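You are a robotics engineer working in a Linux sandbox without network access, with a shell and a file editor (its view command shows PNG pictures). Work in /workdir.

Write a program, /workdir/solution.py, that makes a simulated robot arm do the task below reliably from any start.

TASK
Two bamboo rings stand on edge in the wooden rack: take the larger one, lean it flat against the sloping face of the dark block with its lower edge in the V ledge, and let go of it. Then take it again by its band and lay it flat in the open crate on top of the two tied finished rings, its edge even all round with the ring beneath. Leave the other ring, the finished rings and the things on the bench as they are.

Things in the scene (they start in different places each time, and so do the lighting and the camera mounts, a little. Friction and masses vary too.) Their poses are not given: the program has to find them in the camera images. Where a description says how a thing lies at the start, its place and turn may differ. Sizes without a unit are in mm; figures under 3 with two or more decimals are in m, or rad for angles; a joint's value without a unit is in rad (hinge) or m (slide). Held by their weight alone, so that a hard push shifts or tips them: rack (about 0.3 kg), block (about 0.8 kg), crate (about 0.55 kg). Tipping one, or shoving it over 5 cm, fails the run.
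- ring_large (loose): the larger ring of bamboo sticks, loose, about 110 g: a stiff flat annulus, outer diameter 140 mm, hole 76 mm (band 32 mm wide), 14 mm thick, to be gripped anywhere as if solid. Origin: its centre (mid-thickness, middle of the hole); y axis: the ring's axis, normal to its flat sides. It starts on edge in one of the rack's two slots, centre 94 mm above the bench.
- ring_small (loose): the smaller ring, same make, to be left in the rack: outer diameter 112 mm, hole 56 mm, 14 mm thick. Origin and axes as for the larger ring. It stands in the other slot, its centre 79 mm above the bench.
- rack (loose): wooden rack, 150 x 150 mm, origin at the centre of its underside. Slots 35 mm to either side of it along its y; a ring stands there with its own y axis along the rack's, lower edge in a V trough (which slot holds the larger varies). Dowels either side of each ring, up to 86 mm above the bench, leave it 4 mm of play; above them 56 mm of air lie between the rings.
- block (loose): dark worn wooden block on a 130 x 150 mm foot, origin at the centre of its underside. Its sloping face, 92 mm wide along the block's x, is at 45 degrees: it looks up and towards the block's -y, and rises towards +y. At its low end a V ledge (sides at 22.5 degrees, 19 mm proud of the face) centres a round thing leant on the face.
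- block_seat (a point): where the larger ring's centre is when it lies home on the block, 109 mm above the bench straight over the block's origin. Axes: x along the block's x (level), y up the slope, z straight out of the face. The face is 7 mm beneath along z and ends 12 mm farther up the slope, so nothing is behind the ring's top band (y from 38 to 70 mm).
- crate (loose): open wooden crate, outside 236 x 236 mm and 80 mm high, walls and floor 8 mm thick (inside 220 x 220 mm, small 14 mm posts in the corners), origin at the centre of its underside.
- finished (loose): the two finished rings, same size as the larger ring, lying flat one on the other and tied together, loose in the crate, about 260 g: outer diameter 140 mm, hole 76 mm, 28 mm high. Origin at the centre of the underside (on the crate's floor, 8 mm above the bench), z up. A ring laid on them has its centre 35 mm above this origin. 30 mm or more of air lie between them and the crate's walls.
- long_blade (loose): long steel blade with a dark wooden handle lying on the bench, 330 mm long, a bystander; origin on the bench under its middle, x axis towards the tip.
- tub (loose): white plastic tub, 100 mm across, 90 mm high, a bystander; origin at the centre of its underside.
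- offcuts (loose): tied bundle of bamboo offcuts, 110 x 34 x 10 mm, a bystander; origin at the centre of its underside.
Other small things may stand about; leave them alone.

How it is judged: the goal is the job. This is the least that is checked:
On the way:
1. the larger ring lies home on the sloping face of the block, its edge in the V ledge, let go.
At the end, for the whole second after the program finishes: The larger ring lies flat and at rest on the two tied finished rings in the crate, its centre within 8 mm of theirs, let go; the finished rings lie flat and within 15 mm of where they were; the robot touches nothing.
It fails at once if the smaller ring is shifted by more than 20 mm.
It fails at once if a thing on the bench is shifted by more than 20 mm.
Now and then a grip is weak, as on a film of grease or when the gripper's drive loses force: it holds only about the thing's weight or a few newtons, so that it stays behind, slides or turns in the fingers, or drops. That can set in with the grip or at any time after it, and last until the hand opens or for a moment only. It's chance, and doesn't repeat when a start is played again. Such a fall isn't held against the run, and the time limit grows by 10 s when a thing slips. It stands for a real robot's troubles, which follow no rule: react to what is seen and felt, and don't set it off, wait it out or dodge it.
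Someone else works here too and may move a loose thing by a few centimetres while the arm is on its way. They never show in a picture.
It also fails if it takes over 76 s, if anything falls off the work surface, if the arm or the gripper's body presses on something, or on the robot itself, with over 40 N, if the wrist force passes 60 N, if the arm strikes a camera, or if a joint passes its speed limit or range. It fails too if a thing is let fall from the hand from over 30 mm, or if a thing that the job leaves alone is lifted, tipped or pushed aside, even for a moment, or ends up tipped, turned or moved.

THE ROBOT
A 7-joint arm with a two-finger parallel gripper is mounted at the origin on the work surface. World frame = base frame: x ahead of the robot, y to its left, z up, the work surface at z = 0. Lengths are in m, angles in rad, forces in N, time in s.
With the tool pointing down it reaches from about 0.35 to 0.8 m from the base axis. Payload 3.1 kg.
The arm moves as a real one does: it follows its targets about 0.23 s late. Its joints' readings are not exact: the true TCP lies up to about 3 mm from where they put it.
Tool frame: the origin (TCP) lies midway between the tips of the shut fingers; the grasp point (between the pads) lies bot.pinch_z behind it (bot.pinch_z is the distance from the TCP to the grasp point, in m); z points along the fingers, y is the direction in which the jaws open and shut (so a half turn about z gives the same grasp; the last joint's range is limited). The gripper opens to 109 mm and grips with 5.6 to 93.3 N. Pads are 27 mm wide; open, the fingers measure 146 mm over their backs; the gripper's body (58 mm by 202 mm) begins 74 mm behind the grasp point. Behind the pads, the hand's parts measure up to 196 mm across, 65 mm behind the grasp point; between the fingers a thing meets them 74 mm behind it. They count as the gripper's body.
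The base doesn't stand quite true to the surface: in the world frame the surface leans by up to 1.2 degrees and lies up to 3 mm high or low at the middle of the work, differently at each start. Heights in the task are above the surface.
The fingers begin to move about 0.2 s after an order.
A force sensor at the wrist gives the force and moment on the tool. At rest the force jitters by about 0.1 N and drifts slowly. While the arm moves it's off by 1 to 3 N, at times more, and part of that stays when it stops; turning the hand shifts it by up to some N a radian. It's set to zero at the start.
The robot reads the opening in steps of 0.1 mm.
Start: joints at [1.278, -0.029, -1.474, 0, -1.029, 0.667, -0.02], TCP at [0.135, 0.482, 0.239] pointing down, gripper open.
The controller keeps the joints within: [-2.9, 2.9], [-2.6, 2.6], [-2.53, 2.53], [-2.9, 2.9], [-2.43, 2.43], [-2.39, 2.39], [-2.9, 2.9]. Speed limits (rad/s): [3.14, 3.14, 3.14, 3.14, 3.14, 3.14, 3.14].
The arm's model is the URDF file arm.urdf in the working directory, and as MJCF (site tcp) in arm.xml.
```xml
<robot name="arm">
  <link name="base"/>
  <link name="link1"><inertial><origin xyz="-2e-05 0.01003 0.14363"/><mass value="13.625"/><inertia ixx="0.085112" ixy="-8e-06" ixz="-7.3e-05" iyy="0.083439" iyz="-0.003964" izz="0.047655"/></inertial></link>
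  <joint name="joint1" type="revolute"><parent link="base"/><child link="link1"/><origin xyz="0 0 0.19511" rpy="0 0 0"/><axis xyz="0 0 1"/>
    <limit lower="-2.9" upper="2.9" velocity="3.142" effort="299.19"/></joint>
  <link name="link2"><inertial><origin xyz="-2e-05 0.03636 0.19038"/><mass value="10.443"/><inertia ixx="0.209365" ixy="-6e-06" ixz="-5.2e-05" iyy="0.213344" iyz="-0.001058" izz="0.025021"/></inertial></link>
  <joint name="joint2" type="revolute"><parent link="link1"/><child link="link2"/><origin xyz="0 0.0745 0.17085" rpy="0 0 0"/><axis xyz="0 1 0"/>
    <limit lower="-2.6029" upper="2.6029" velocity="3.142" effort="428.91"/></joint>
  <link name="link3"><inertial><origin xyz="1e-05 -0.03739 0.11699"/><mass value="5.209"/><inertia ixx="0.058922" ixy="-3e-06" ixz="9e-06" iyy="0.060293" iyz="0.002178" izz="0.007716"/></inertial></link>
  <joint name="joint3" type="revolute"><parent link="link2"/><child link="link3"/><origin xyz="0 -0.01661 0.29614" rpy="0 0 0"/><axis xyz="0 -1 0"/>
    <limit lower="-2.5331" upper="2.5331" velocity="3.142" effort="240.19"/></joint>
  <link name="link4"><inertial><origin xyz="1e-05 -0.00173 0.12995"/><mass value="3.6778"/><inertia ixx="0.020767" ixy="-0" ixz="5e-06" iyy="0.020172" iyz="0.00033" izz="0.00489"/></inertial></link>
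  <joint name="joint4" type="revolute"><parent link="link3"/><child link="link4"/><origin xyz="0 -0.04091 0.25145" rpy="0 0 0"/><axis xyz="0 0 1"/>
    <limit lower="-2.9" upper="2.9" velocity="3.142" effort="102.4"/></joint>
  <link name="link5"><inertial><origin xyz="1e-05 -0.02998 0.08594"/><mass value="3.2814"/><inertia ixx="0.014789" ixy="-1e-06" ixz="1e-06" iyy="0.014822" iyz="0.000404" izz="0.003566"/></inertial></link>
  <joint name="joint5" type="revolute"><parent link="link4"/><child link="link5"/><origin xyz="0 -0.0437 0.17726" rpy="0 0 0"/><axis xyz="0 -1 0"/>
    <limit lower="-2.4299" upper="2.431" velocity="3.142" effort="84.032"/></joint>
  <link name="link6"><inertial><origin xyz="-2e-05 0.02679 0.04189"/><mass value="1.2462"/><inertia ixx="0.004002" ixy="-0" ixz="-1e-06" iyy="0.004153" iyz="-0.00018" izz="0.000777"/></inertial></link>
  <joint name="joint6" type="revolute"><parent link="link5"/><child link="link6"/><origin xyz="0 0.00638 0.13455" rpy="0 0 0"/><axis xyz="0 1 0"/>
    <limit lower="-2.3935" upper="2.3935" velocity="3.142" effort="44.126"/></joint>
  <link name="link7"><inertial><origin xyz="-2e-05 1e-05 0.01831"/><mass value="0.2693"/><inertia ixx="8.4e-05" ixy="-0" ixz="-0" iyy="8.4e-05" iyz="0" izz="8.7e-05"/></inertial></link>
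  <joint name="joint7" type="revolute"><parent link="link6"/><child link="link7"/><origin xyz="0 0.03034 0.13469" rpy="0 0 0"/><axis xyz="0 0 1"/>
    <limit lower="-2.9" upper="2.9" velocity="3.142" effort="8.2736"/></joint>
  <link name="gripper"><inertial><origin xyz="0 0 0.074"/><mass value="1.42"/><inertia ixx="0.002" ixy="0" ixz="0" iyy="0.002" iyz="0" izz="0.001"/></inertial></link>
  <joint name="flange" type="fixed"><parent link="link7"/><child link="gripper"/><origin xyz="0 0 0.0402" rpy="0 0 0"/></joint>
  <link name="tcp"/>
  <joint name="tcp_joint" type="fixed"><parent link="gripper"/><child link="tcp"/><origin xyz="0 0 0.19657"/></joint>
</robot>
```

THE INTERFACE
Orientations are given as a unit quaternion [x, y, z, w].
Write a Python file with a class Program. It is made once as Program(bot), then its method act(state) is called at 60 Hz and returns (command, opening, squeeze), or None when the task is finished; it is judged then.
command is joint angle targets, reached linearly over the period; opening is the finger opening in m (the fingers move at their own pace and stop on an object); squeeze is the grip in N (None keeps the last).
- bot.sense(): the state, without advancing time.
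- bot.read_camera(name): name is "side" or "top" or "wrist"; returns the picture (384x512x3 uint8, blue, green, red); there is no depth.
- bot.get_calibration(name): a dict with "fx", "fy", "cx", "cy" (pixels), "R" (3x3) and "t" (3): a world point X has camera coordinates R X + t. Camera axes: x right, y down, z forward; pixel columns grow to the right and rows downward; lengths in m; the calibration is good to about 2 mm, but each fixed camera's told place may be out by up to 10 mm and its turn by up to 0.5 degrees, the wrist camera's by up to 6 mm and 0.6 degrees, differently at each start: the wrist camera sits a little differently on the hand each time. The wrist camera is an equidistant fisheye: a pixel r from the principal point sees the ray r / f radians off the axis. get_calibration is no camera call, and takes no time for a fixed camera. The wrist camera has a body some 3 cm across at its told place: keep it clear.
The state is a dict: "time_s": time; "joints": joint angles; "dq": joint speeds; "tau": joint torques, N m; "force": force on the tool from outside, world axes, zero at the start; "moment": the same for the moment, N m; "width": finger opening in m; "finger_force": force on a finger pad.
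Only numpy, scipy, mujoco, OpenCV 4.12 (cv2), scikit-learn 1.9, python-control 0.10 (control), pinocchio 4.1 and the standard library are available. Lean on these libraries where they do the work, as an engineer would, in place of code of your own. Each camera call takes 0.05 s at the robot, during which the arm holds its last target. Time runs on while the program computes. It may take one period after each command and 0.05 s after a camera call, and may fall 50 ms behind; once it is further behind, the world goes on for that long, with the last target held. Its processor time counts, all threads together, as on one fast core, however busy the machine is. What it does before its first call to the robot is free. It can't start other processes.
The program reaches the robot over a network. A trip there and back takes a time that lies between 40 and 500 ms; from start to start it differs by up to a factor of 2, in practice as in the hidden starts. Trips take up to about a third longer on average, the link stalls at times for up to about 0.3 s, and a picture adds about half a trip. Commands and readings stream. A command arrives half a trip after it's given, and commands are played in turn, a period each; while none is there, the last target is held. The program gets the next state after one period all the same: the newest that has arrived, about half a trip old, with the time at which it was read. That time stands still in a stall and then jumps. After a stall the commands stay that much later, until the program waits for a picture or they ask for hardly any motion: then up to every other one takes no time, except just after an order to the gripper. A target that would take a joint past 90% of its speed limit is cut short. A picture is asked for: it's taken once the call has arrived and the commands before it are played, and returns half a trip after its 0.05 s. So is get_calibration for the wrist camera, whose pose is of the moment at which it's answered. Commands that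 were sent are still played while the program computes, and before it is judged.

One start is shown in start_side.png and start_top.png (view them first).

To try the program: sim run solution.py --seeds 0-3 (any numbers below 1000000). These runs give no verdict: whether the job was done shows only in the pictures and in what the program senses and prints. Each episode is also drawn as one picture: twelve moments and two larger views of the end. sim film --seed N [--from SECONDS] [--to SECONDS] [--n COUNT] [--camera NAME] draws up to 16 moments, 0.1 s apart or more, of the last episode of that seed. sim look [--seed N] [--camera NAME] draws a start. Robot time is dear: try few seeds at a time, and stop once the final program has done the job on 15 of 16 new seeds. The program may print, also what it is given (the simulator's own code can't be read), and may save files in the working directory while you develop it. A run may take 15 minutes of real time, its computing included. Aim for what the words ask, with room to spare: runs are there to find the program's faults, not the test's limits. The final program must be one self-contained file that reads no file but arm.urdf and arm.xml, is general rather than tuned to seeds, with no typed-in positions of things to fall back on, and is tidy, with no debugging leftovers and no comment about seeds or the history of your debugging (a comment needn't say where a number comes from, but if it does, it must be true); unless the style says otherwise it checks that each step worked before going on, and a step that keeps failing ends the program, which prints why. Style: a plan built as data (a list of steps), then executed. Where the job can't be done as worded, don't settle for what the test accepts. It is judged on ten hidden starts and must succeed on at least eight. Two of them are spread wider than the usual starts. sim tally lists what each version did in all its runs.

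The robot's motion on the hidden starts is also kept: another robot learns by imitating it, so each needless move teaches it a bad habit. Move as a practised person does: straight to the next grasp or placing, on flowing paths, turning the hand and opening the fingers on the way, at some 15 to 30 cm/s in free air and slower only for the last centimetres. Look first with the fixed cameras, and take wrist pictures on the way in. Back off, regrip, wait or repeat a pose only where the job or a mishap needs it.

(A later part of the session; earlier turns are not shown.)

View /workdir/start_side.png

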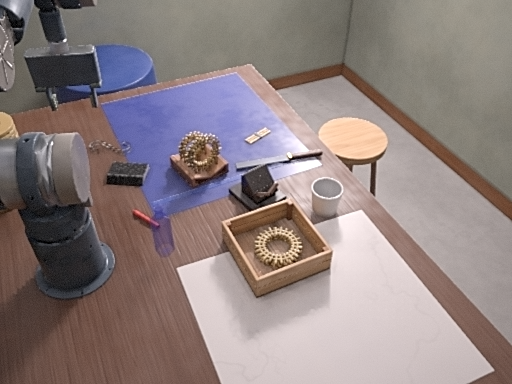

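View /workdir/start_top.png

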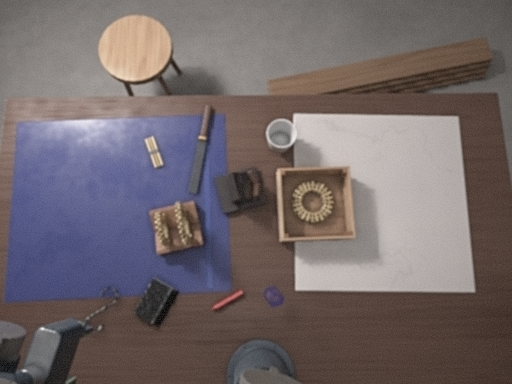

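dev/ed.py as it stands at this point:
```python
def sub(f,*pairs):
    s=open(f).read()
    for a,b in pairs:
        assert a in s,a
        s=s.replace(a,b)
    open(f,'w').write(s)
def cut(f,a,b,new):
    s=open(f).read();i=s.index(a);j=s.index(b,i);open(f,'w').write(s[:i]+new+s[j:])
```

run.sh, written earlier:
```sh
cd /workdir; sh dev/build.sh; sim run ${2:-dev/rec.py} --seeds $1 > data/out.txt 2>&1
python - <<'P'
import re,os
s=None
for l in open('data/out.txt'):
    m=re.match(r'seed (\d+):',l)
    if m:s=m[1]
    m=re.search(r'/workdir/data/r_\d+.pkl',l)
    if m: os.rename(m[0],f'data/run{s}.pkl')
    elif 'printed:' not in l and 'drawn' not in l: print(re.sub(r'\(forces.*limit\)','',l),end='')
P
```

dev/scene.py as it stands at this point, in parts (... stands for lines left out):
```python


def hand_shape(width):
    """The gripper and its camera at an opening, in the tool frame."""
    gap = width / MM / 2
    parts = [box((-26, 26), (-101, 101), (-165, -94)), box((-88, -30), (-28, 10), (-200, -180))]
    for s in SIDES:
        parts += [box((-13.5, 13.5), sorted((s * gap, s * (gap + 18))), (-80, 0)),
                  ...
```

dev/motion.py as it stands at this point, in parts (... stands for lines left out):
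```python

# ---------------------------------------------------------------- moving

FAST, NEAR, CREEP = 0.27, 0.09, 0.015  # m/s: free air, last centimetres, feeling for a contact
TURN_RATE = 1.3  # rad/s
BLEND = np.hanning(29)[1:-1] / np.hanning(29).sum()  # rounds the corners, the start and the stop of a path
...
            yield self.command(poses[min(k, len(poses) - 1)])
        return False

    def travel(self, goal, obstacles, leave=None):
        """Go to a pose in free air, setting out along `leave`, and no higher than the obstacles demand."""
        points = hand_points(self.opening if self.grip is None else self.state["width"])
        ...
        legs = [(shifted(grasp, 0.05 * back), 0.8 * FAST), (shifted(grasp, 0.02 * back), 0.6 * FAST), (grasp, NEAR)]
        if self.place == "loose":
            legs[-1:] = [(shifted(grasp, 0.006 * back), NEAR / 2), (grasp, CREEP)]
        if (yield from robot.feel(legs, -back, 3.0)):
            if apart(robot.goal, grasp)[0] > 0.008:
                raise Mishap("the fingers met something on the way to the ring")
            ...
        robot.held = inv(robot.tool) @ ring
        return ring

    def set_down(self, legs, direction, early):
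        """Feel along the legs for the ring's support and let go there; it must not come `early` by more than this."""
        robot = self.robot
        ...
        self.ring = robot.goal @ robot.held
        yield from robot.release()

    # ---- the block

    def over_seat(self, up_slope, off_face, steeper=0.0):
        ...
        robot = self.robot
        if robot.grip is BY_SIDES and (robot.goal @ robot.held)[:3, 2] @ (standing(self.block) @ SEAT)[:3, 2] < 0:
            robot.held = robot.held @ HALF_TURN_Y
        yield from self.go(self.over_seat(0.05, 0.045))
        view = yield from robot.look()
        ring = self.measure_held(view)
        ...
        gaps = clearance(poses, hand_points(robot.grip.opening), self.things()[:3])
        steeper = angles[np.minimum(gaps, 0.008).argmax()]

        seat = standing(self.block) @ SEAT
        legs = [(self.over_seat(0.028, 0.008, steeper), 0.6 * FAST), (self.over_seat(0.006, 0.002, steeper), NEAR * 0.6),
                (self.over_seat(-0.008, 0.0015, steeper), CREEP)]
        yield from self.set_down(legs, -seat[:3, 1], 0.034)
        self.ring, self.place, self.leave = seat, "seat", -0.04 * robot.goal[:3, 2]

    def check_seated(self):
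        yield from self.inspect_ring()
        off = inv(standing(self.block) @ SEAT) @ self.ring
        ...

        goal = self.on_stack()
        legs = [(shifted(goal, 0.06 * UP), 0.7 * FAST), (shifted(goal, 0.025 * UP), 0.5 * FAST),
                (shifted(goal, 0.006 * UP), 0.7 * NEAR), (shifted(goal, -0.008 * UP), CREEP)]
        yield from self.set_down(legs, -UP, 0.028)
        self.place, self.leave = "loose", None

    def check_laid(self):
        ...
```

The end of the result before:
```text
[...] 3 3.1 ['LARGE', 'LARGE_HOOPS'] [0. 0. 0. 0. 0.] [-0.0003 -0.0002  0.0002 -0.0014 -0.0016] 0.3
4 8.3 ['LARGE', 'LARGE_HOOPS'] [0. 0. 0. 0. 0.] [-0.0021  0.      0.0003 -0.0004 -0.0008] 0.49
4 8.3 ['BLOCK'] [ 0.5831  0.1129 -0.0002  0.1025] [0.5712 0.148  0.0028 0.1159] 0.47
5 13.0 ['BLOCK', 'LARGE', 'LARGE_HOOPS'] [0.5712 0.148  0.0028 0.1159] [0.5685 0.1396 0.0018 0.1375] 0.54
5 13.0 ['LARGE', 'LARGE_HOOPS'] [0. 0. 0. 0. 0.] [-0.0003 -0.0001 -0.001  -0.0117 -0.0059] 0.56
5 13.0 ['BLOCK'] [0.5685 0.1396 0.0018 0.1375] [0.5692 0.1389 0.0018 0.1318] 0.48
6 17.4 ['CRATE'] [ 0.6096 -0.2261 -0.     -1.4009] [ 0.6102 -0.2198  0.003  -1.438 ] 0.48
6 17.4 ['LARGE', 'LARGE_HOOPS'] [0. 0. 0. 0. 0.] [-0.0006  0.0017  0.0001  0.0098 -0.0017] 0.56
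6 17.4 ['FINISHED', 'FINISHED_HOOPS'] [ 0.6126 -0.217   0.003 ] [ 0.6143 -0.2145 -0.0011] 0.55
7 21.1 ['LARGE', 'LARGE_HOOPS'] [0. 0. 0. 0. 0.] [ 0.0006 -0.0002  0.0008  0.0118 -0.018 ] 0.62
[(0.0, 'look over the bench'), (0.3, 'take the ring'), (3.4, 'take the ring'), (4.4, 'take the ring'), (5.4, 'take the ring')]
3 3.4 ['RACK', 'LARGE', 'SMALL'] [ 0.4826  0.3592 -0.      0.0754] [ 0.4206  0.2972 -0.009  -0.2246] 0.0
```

View /workdir/pics/v4.png

View /workdir/pics/v2.png

View /workdir/pics/f2.png

View /workdir/pics/f3.png

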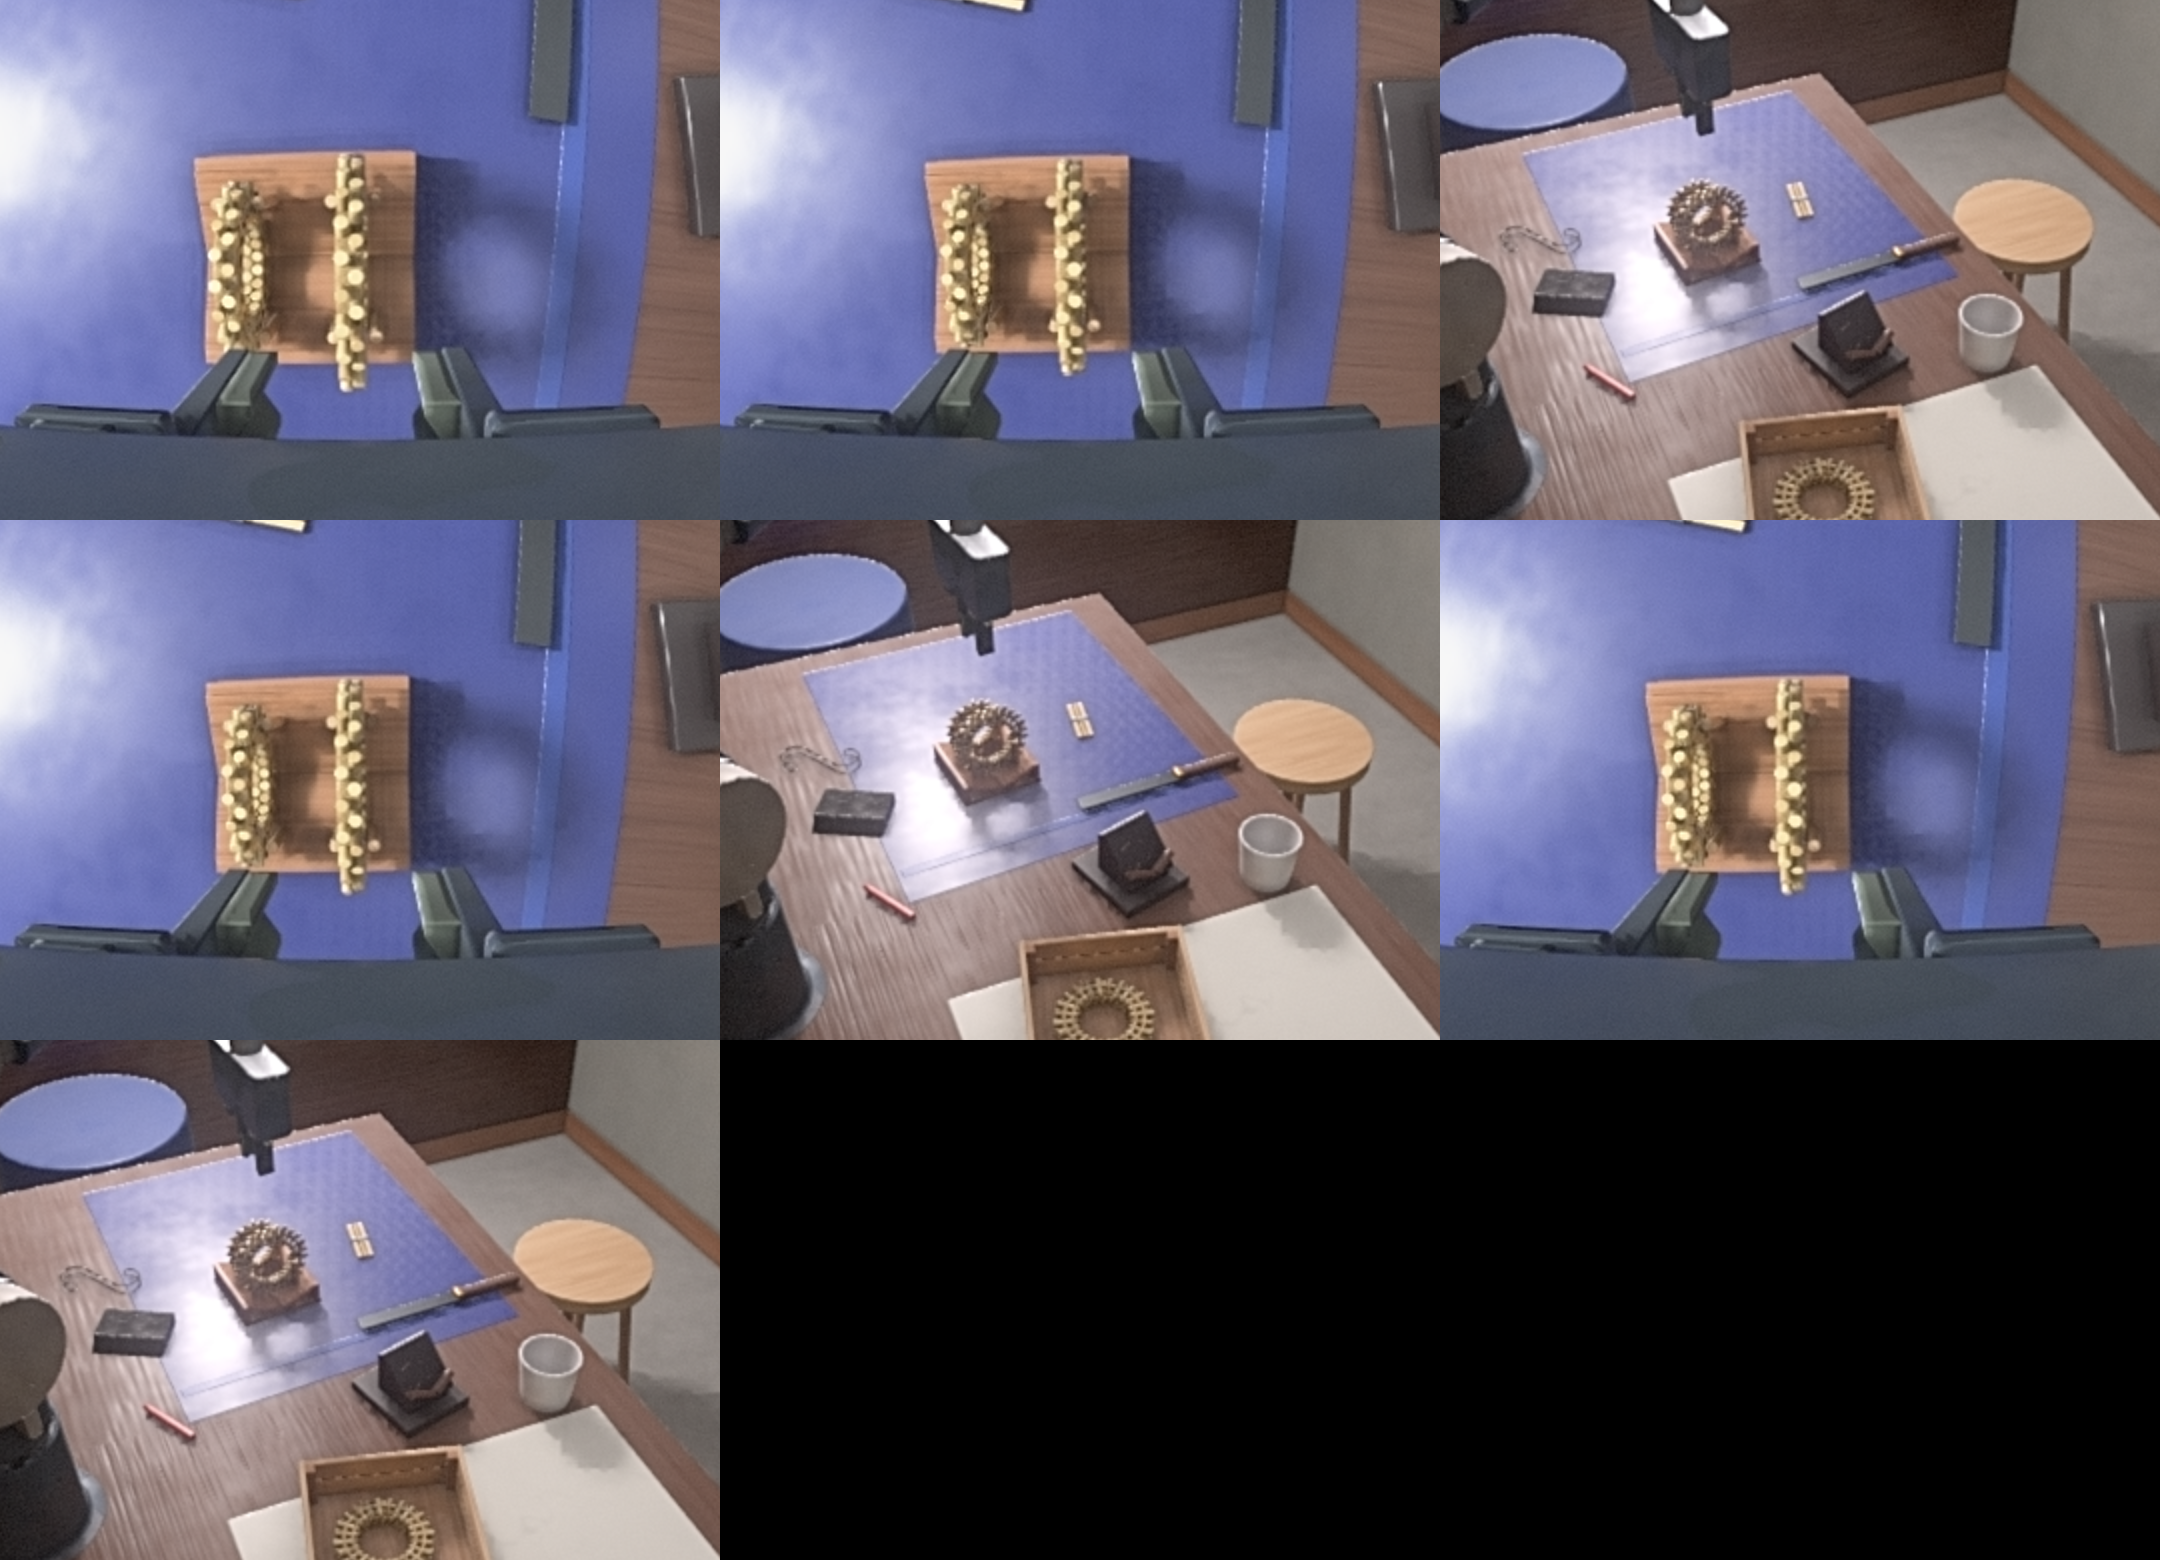

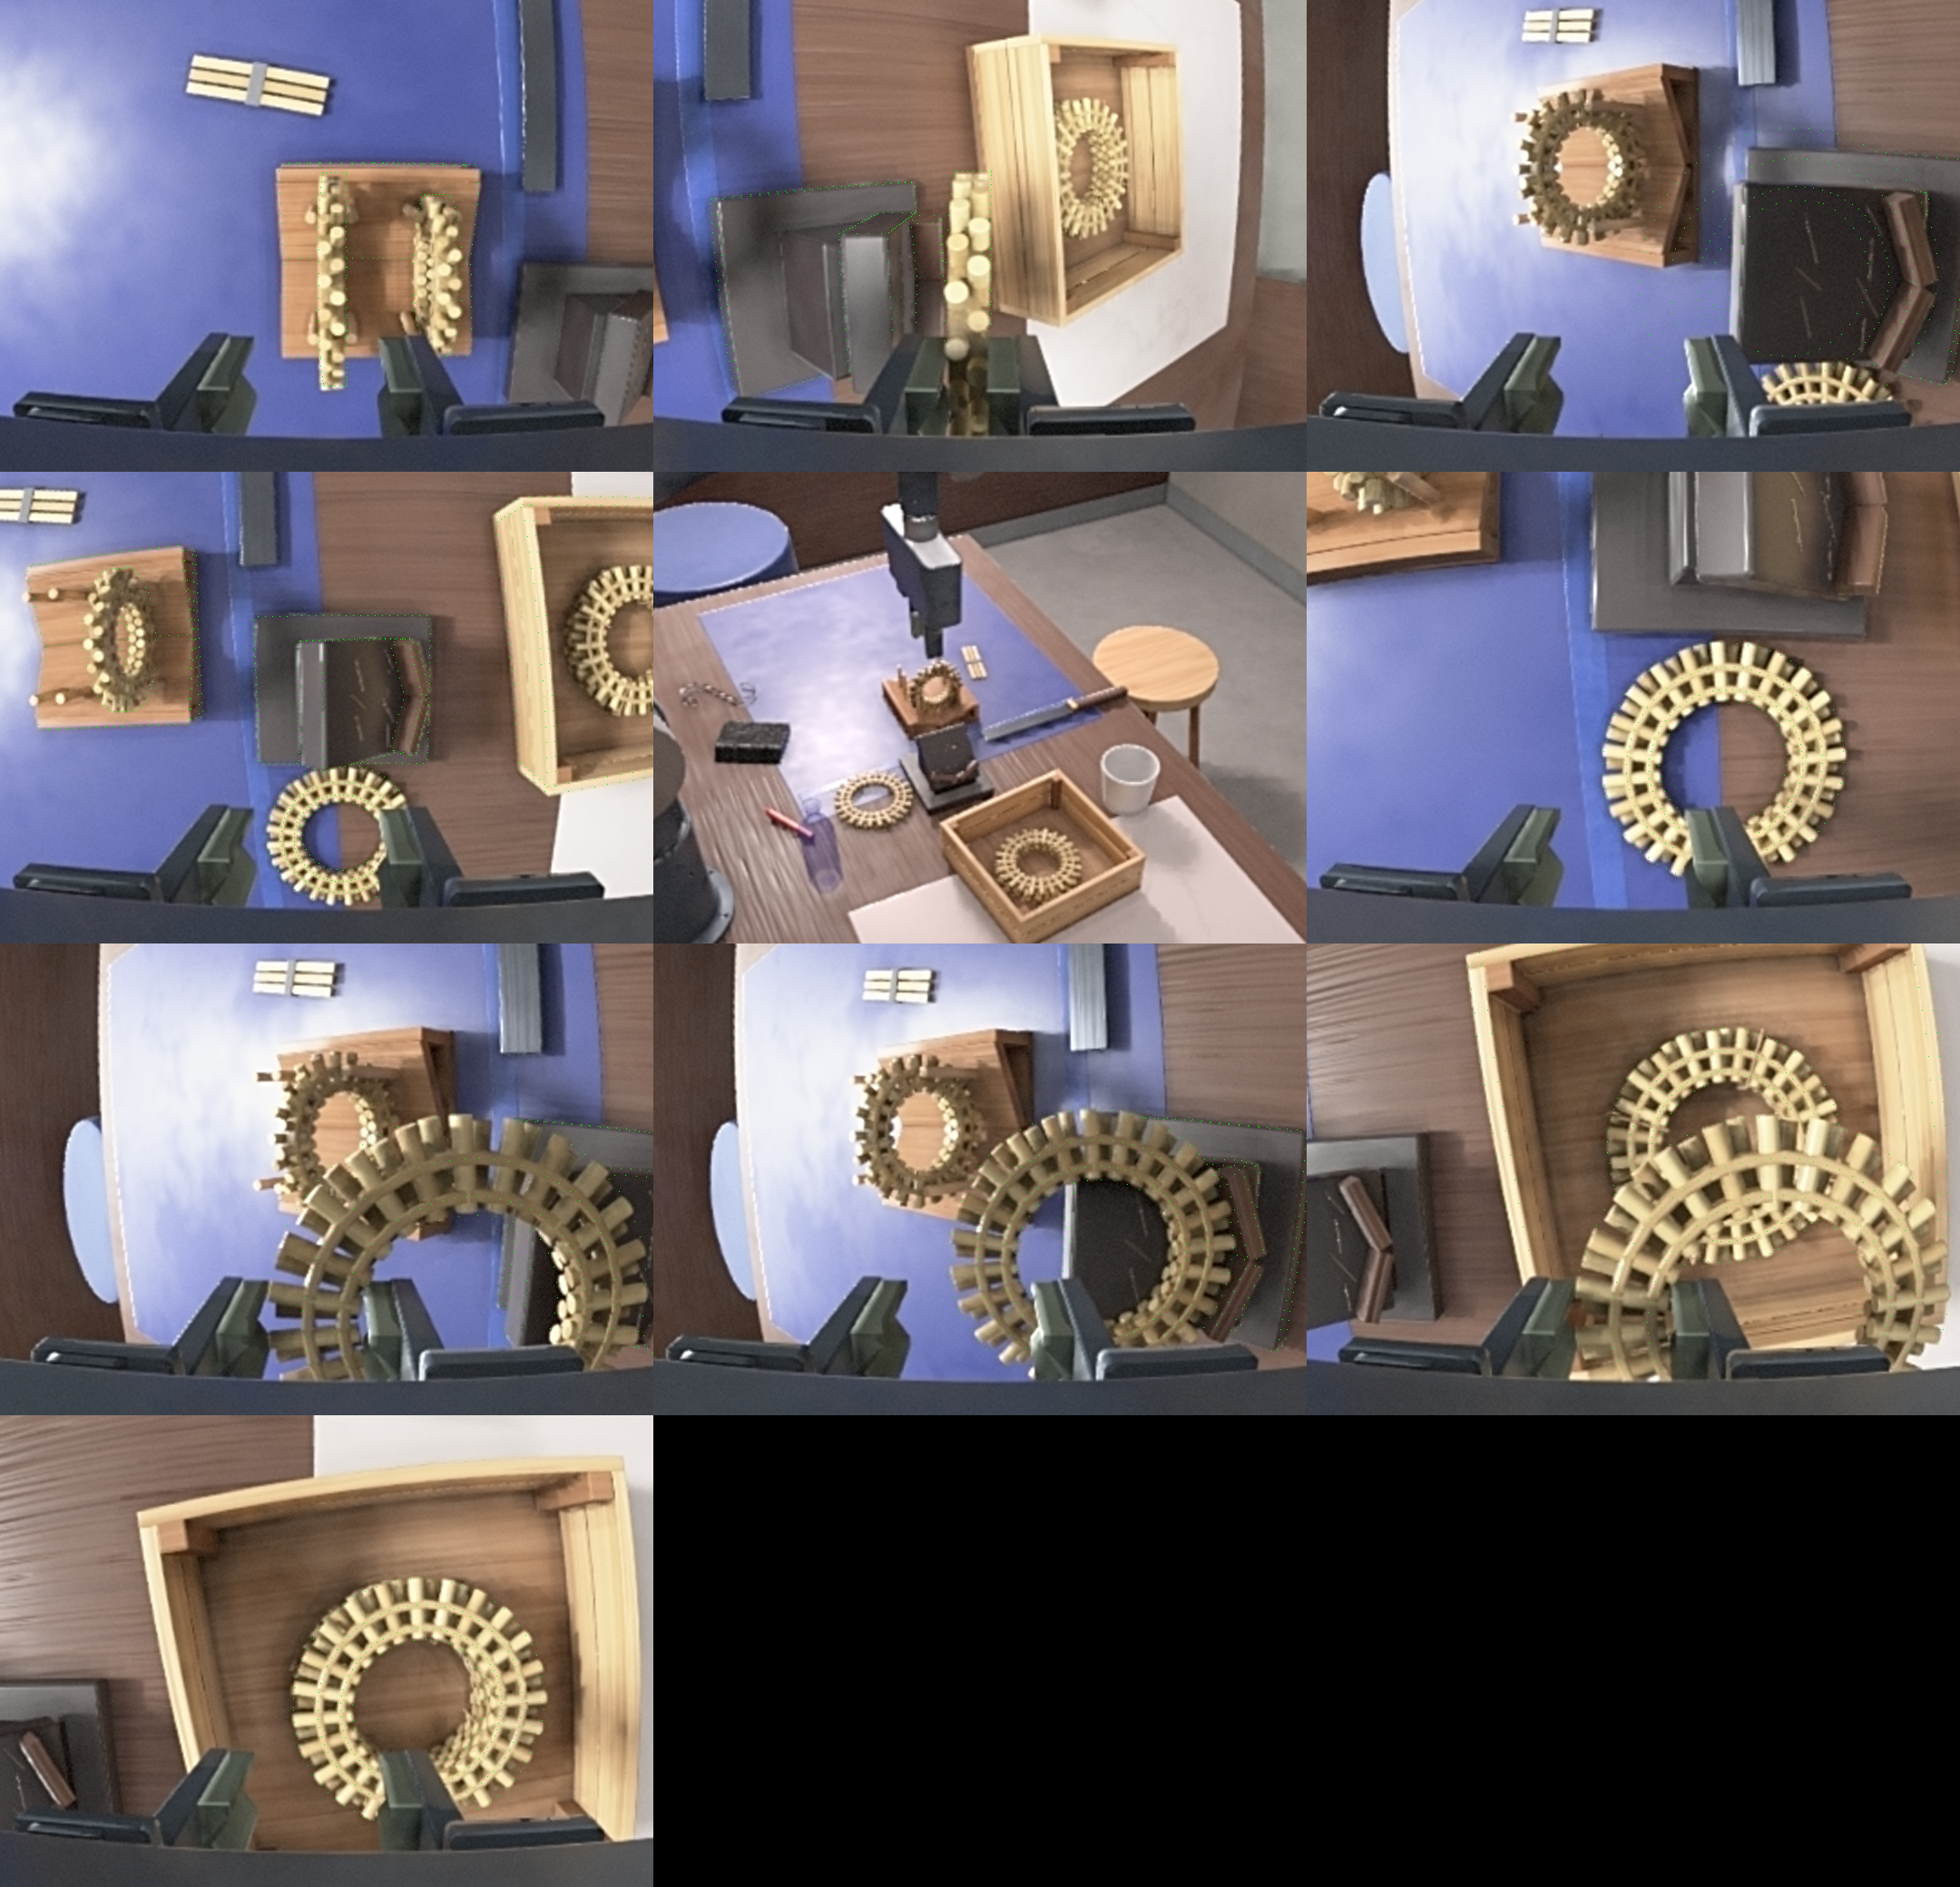

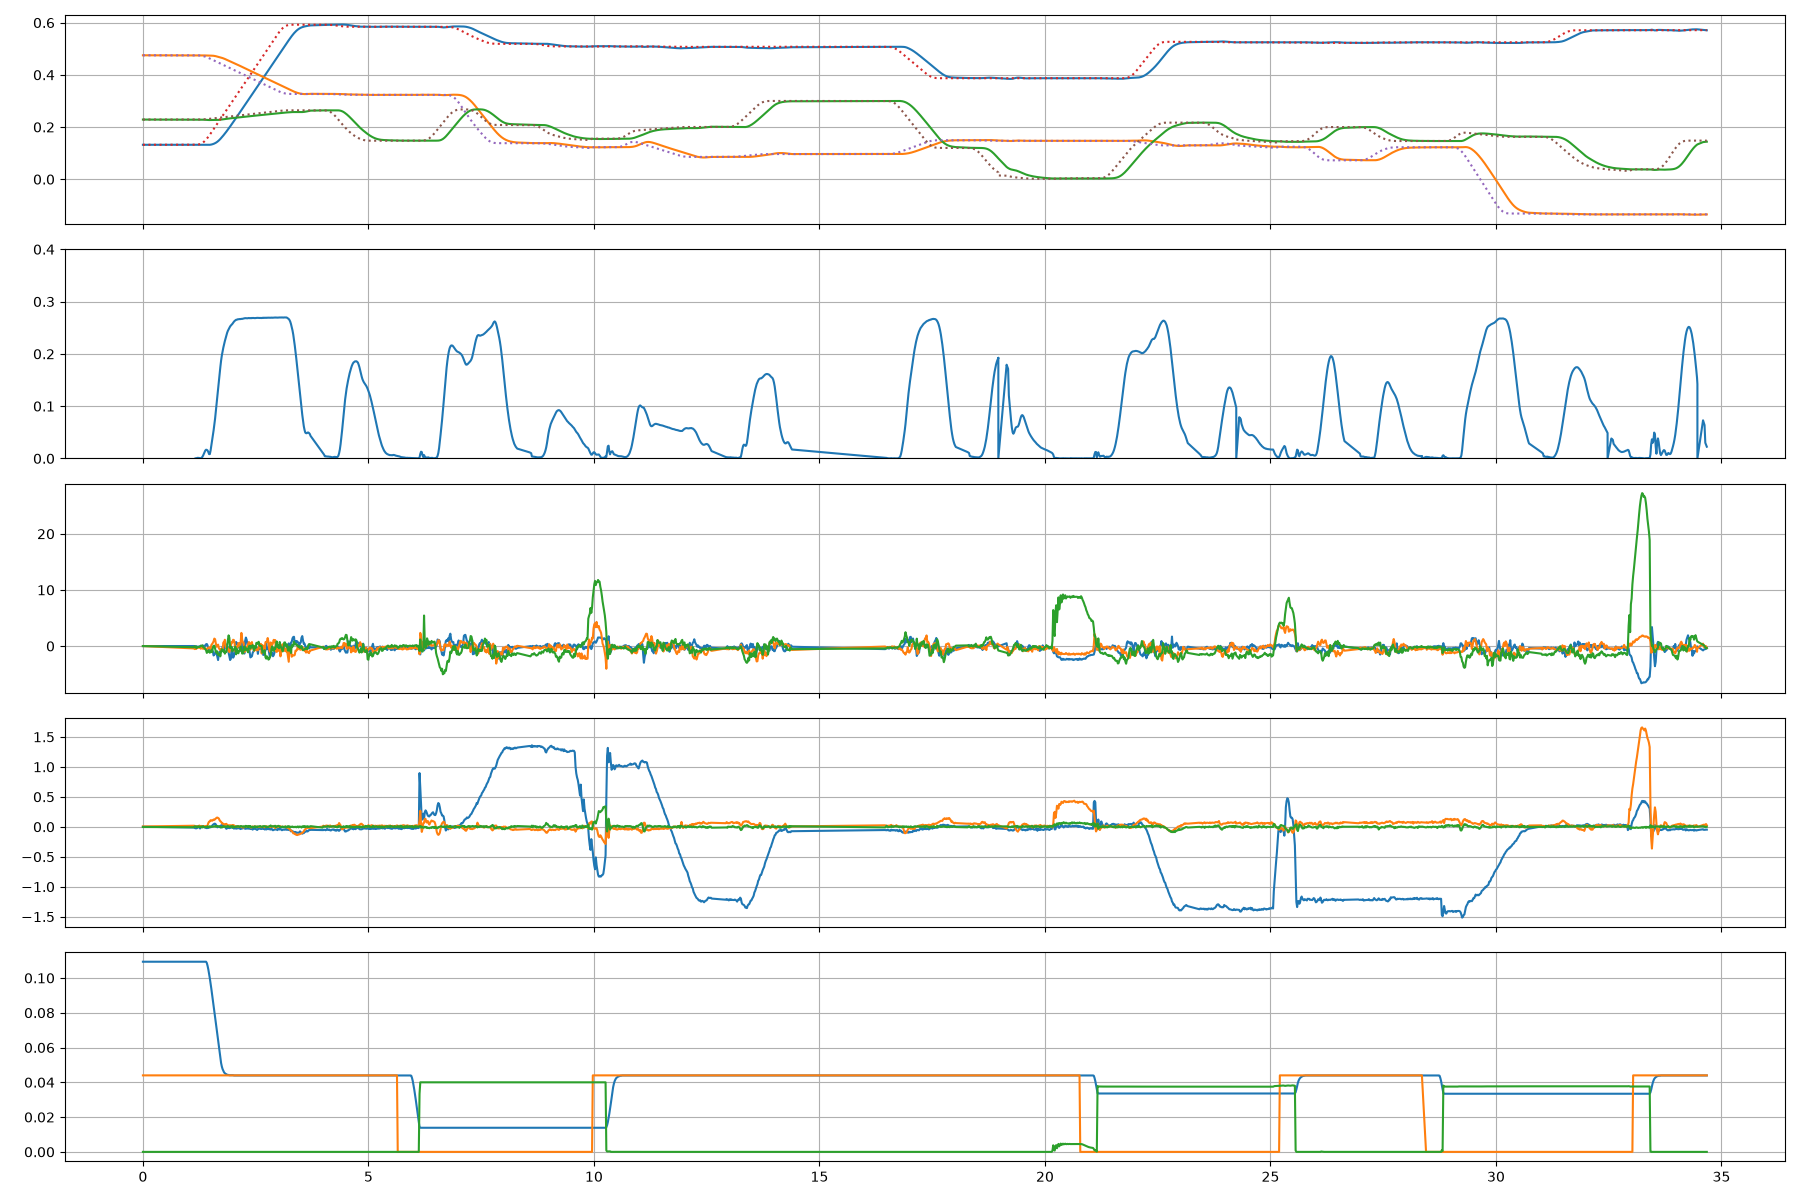

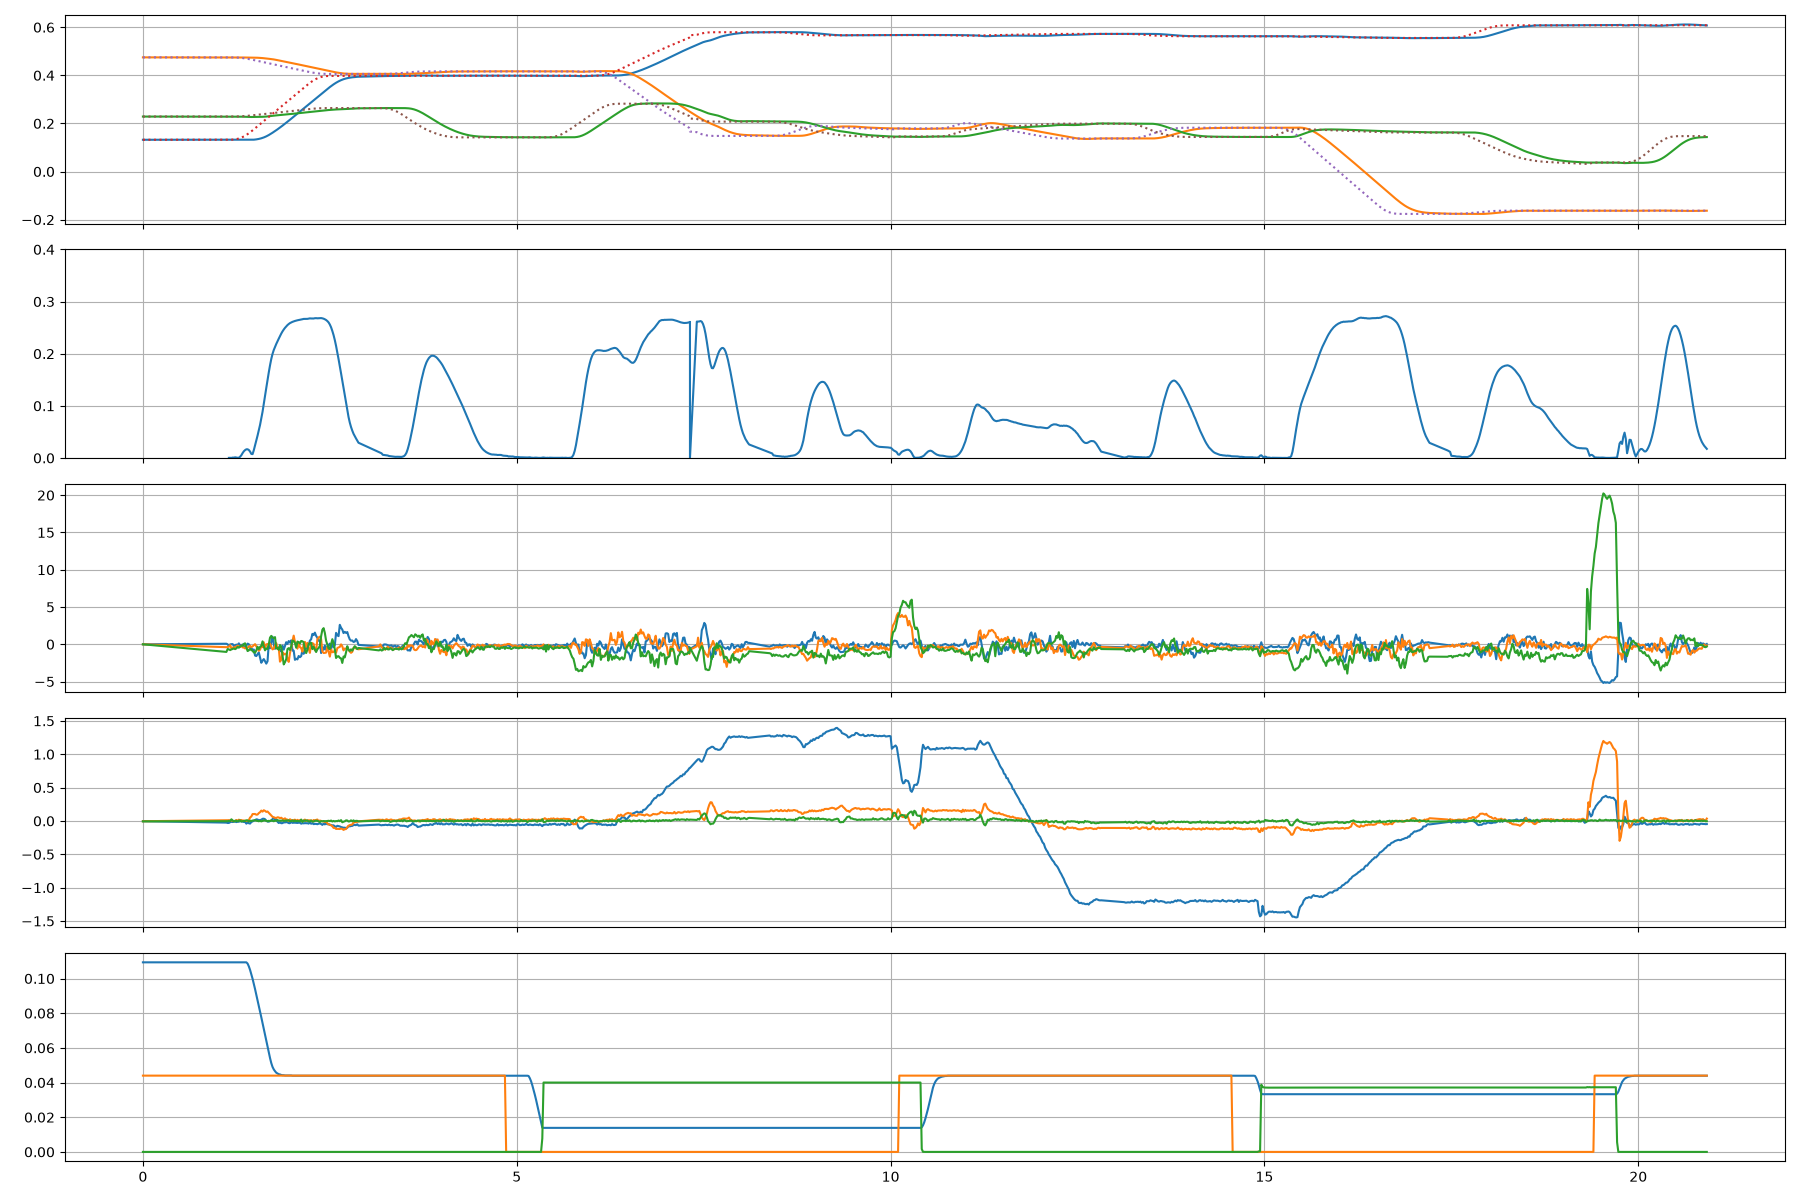

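```bash
cd /workdir; cat > dev/e.py <<'E'
from ed import *
sub('dev/scene.py',(", box((-88, -30), (-28, 10), (-200, -180))]","]"),("The gripper and its camera at","The gripper at"))
cut('dev/motion.py','    def feel(','    def travel(','''    def feel(self, legs, threshold, within=0.7 * MM):
        """Follow the legs until something pushes back, and stop there. Returns whether it did."""
        poses, forces, places = path(self.goal, legs), [], []
        for k in range(len(poses) + 60):
            if self.slipped():
                raise Dropped("the ring slipped from the fingers")
            forces.append(self.state["force"])
            places.append(self.tool)
            if k > 20:
                # The sensor's noise grows with the arm's speed.
                speed = np.abs(self.state["dq"]).max()
                push = np.linalg.norm(forces[-3:] - np.median(forces[-40:-5], axis=0), axis=1).min()
                if push > threshold + 12 * speed:
                    overrun = self.goal
                    for share in (0.4, 0.8, 1):
                        yield self.command(between(overrun, places[-4], share))
                    return True
            if k >= len(poses) and apart(places[k], self.goal)[0] < within:
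                break
            yield self.command(poses[min(k, len(poses) - 1)])
        return False

''')
sub('dev/motion.py',("0.09, 0.015  #","0.09, 0.01  #"),("robot.feel(legs, -back, 3.0)","robot.feel(legs, 3.0, 3 * MM)"))
cut('dev/motion.py','    def set_down','    # ---- the block','''    def touch_down(self, legs, early):
        """Feel along the legs for the ring's support, which must not come `early` by more than this."""
        robot = self.robot
        touched = yield from robot.feel(legs, 1.6)
        self.leave = 0.03 * UP
        if touched and apart(robot.goal, legs[-1][0])[0] > early:
            raise Mishap("the ring met something on its way down")

''')
cut('dev/motion.py','        seat = standing(self.block) @ SEAT\n','    def check_seated','''        print('steeper',steeper,gaps[0])
        legs = [(self.over_seat(0.024, 0.008, steeper), 0.6 * FAST), (self.over_seat(0.005, 0.002, steeper), 0.6 * NEAR),
                (self.over_seat(-0.007, 0.0015, steeper), CREEP)]
        yield from self.touch_down(legs, 0.032)

        # Let go only if the block is still there: beside the ledge, the ring would roll off.
        view = yield from robot.look()
        expected = inv(standing(self.block) @ SEAT) @ robot.tool @ robot.held
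        self.block = refind("block", view, block_model, self.block, [(LARGE, robot.tool @ robot.held)])
        off = inv(standing(self.block) @ SEAT) @ robot.tool @ robot.held
        print('touch',expected[:3,3]*1e3,off[:3,3]*1e3)
        if abs(off[0, 3]) > 0.004 or abs(off[2, 3] - expected[2, 3]) > 0.006:
            raise Mishap("the block has moved")
        yield from robot.release()
        self.ring, self.place, self.leave = standing(self.block) @ SEAT, "seat", -0.04 * robot.goal[:3, 2]

''')
sub('dev/motion.py',("self.over_seat(0.05, 0.045)","self.over_seat(0.04, 0.042)"),
("(shifted(goal, 0.006 * UP), 0.7 * NEAR), (shifted(goal, -0.008 * UP), CREEP)]","(shifted(goal, 0.004 * UP), 0.6 * NEAR), (shifted(goal, -0.006 * UP), CREEP)]"),
("""        yield from self.set_down(legs, -UP, 0.028)
""","""        yield from self.touch_down(legs, 0.026)
        print('laid',(robot.goal-goal)[:3,3]*1e3)
        self.ring = goal @ robot.held
        yield from robot.release()
"""))
E
python dev/e.py; sh dev/run.sh 4-9
```

```text
seed 4: ran (21.9 s, 0.78 s of it while the program computed)
  peaks : {'wrist_N': 17.24, 'joint_speed': 0.4}
    steeper 0.0 0.1329642622107665
    touch [ 0.91220997 -2.71981958  2.36583071] [0.69817894 1.17260247 3.38974221]
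    seat [ 2.11317945  0.72306683 -1.42116485] [-1.11879146e-02 -5.61476376e-05 -2.12926325e-02]
    laid [ 0.34569811 -0.17199983  1.41244276]
    Done: the ring lies 0.3 mm from the centre of the finished rings.
seed 5: ran (27.12 s, 1.06 s of it while the program computed)
  peaks : {'wrist_N': 5.39, 'joint_speed': 0.5}
    steeper 0.0 0.12641474965781072
    touch [0.34528193 1.59874209 2.23473899] [-0.67506343  5.1493246   1.75397235]
    seat [-0.42666064  0.28282991 -0.26182101] [0.01748139 0.02691195 0.00593206]
    16.4 s, lay it on the finished rings: the ring slipped from the fingers.
    laid [ 0.20509873 -0.18695319  3.18608789]
    Done: the ring lies 0.9 mm from the centre of the finished rings.
seed 6: ran (22.84 s, 0.87 s of it while the program computed)
  peaks : {'wrist_N': 6.71, 'joint_speed': 0.48}
    steeper 0.0 0.12634070120843696
    touch [0.89899754 2.44800465 2.7771409 ] [-0.35055163  4.13667739 -0.39107158]
    seat [-1.42513685  1.4327443  -1.99044108] [0.00230489 0.00570843 0.00781449]
    laid [ 0.26138239 -0.15291073  2.87800303]
    Done: the ring lies 0.4 mm from the centre of the finished rings.
seed 7: ran (22.0 s, 0.86 s of it while the program computed)
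  peaks : {'wrist_N': 13.22, 'joint_speed': 0.4}
    steeper 0.0 0.12233310163171786
    touch [0.71008678 5.28329913 3.47765976] [0.92496179 0.58700969 1.05050076]
    seat [-0.63648016  0.55729721 -0.88041017] [ 0.00664466 -0.00268515  0.00207703]
    laid [ 0.29494275 -0.21401407  1.98025616]
    Done: the ring lies 1.2 mm from the centre of the finished rings.
seed 8: ran (29.33 s, 0.94 s of it while the program computed)
  peaks : {'wrist_N': 7.31, 'joint_speed': 0.41}; upsets: ['block was moved 16 mm at 9.1 s']
    steeper 0.0 0.13208145936698346
    touch [-0.09346672  4.22041333  2.09611083] [-7.04742314 -5.58494225  3.74032056]
    10.1 s, lean it on the block: the block has moved.
    steeper 0.0 0.1312964579909795
    touch [ 0.39983011 -3.81620028  1.55506125] [1.6938129  1.8154804  3.60900865]
    seat [ 1.4088157   0.48024322 -0.90435869] [-0.00880166  0.0036721  -0.00903703]
    19.1 s, lay it on the finished rings: the ring slipped from the fingers.
    laid [ 0.04962851 -0.18601668  9.00258524]
    Done: the ring lies 1.6 mm from the centre of the finished rings.
seed 9: ran (24.01 s, 0.85 s of it while the program computed)
  peaks : {'wrist_N': 7.92, 'joint_speed': 0.44}; upsets: ['block was moved 22 mm at 8.1 s']
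    steeper 0.0 0.04605110484754978
    touch [-0.32651627 -1.16418483  2.07623826] [20.54622709  8.2046637   3.6388659 ]
    9.4 s, lean it on the block: the block has moved.
    steeper 0.0 0.046101548251825525
    touch [ 0.41218983 -3.83098306  1.64748059] [0.72071585 0.69391907 3.47409595]
    seat [ 0.42237754  0.53860226 -2.09553398] [-0.00832538  0.02420635 -0.00286884]
    laid [ 0.34952949 -0.08139175  1.15511266]
    Done: the ring lies 1.2 mm from the centre of the finished rings.
6 run
```

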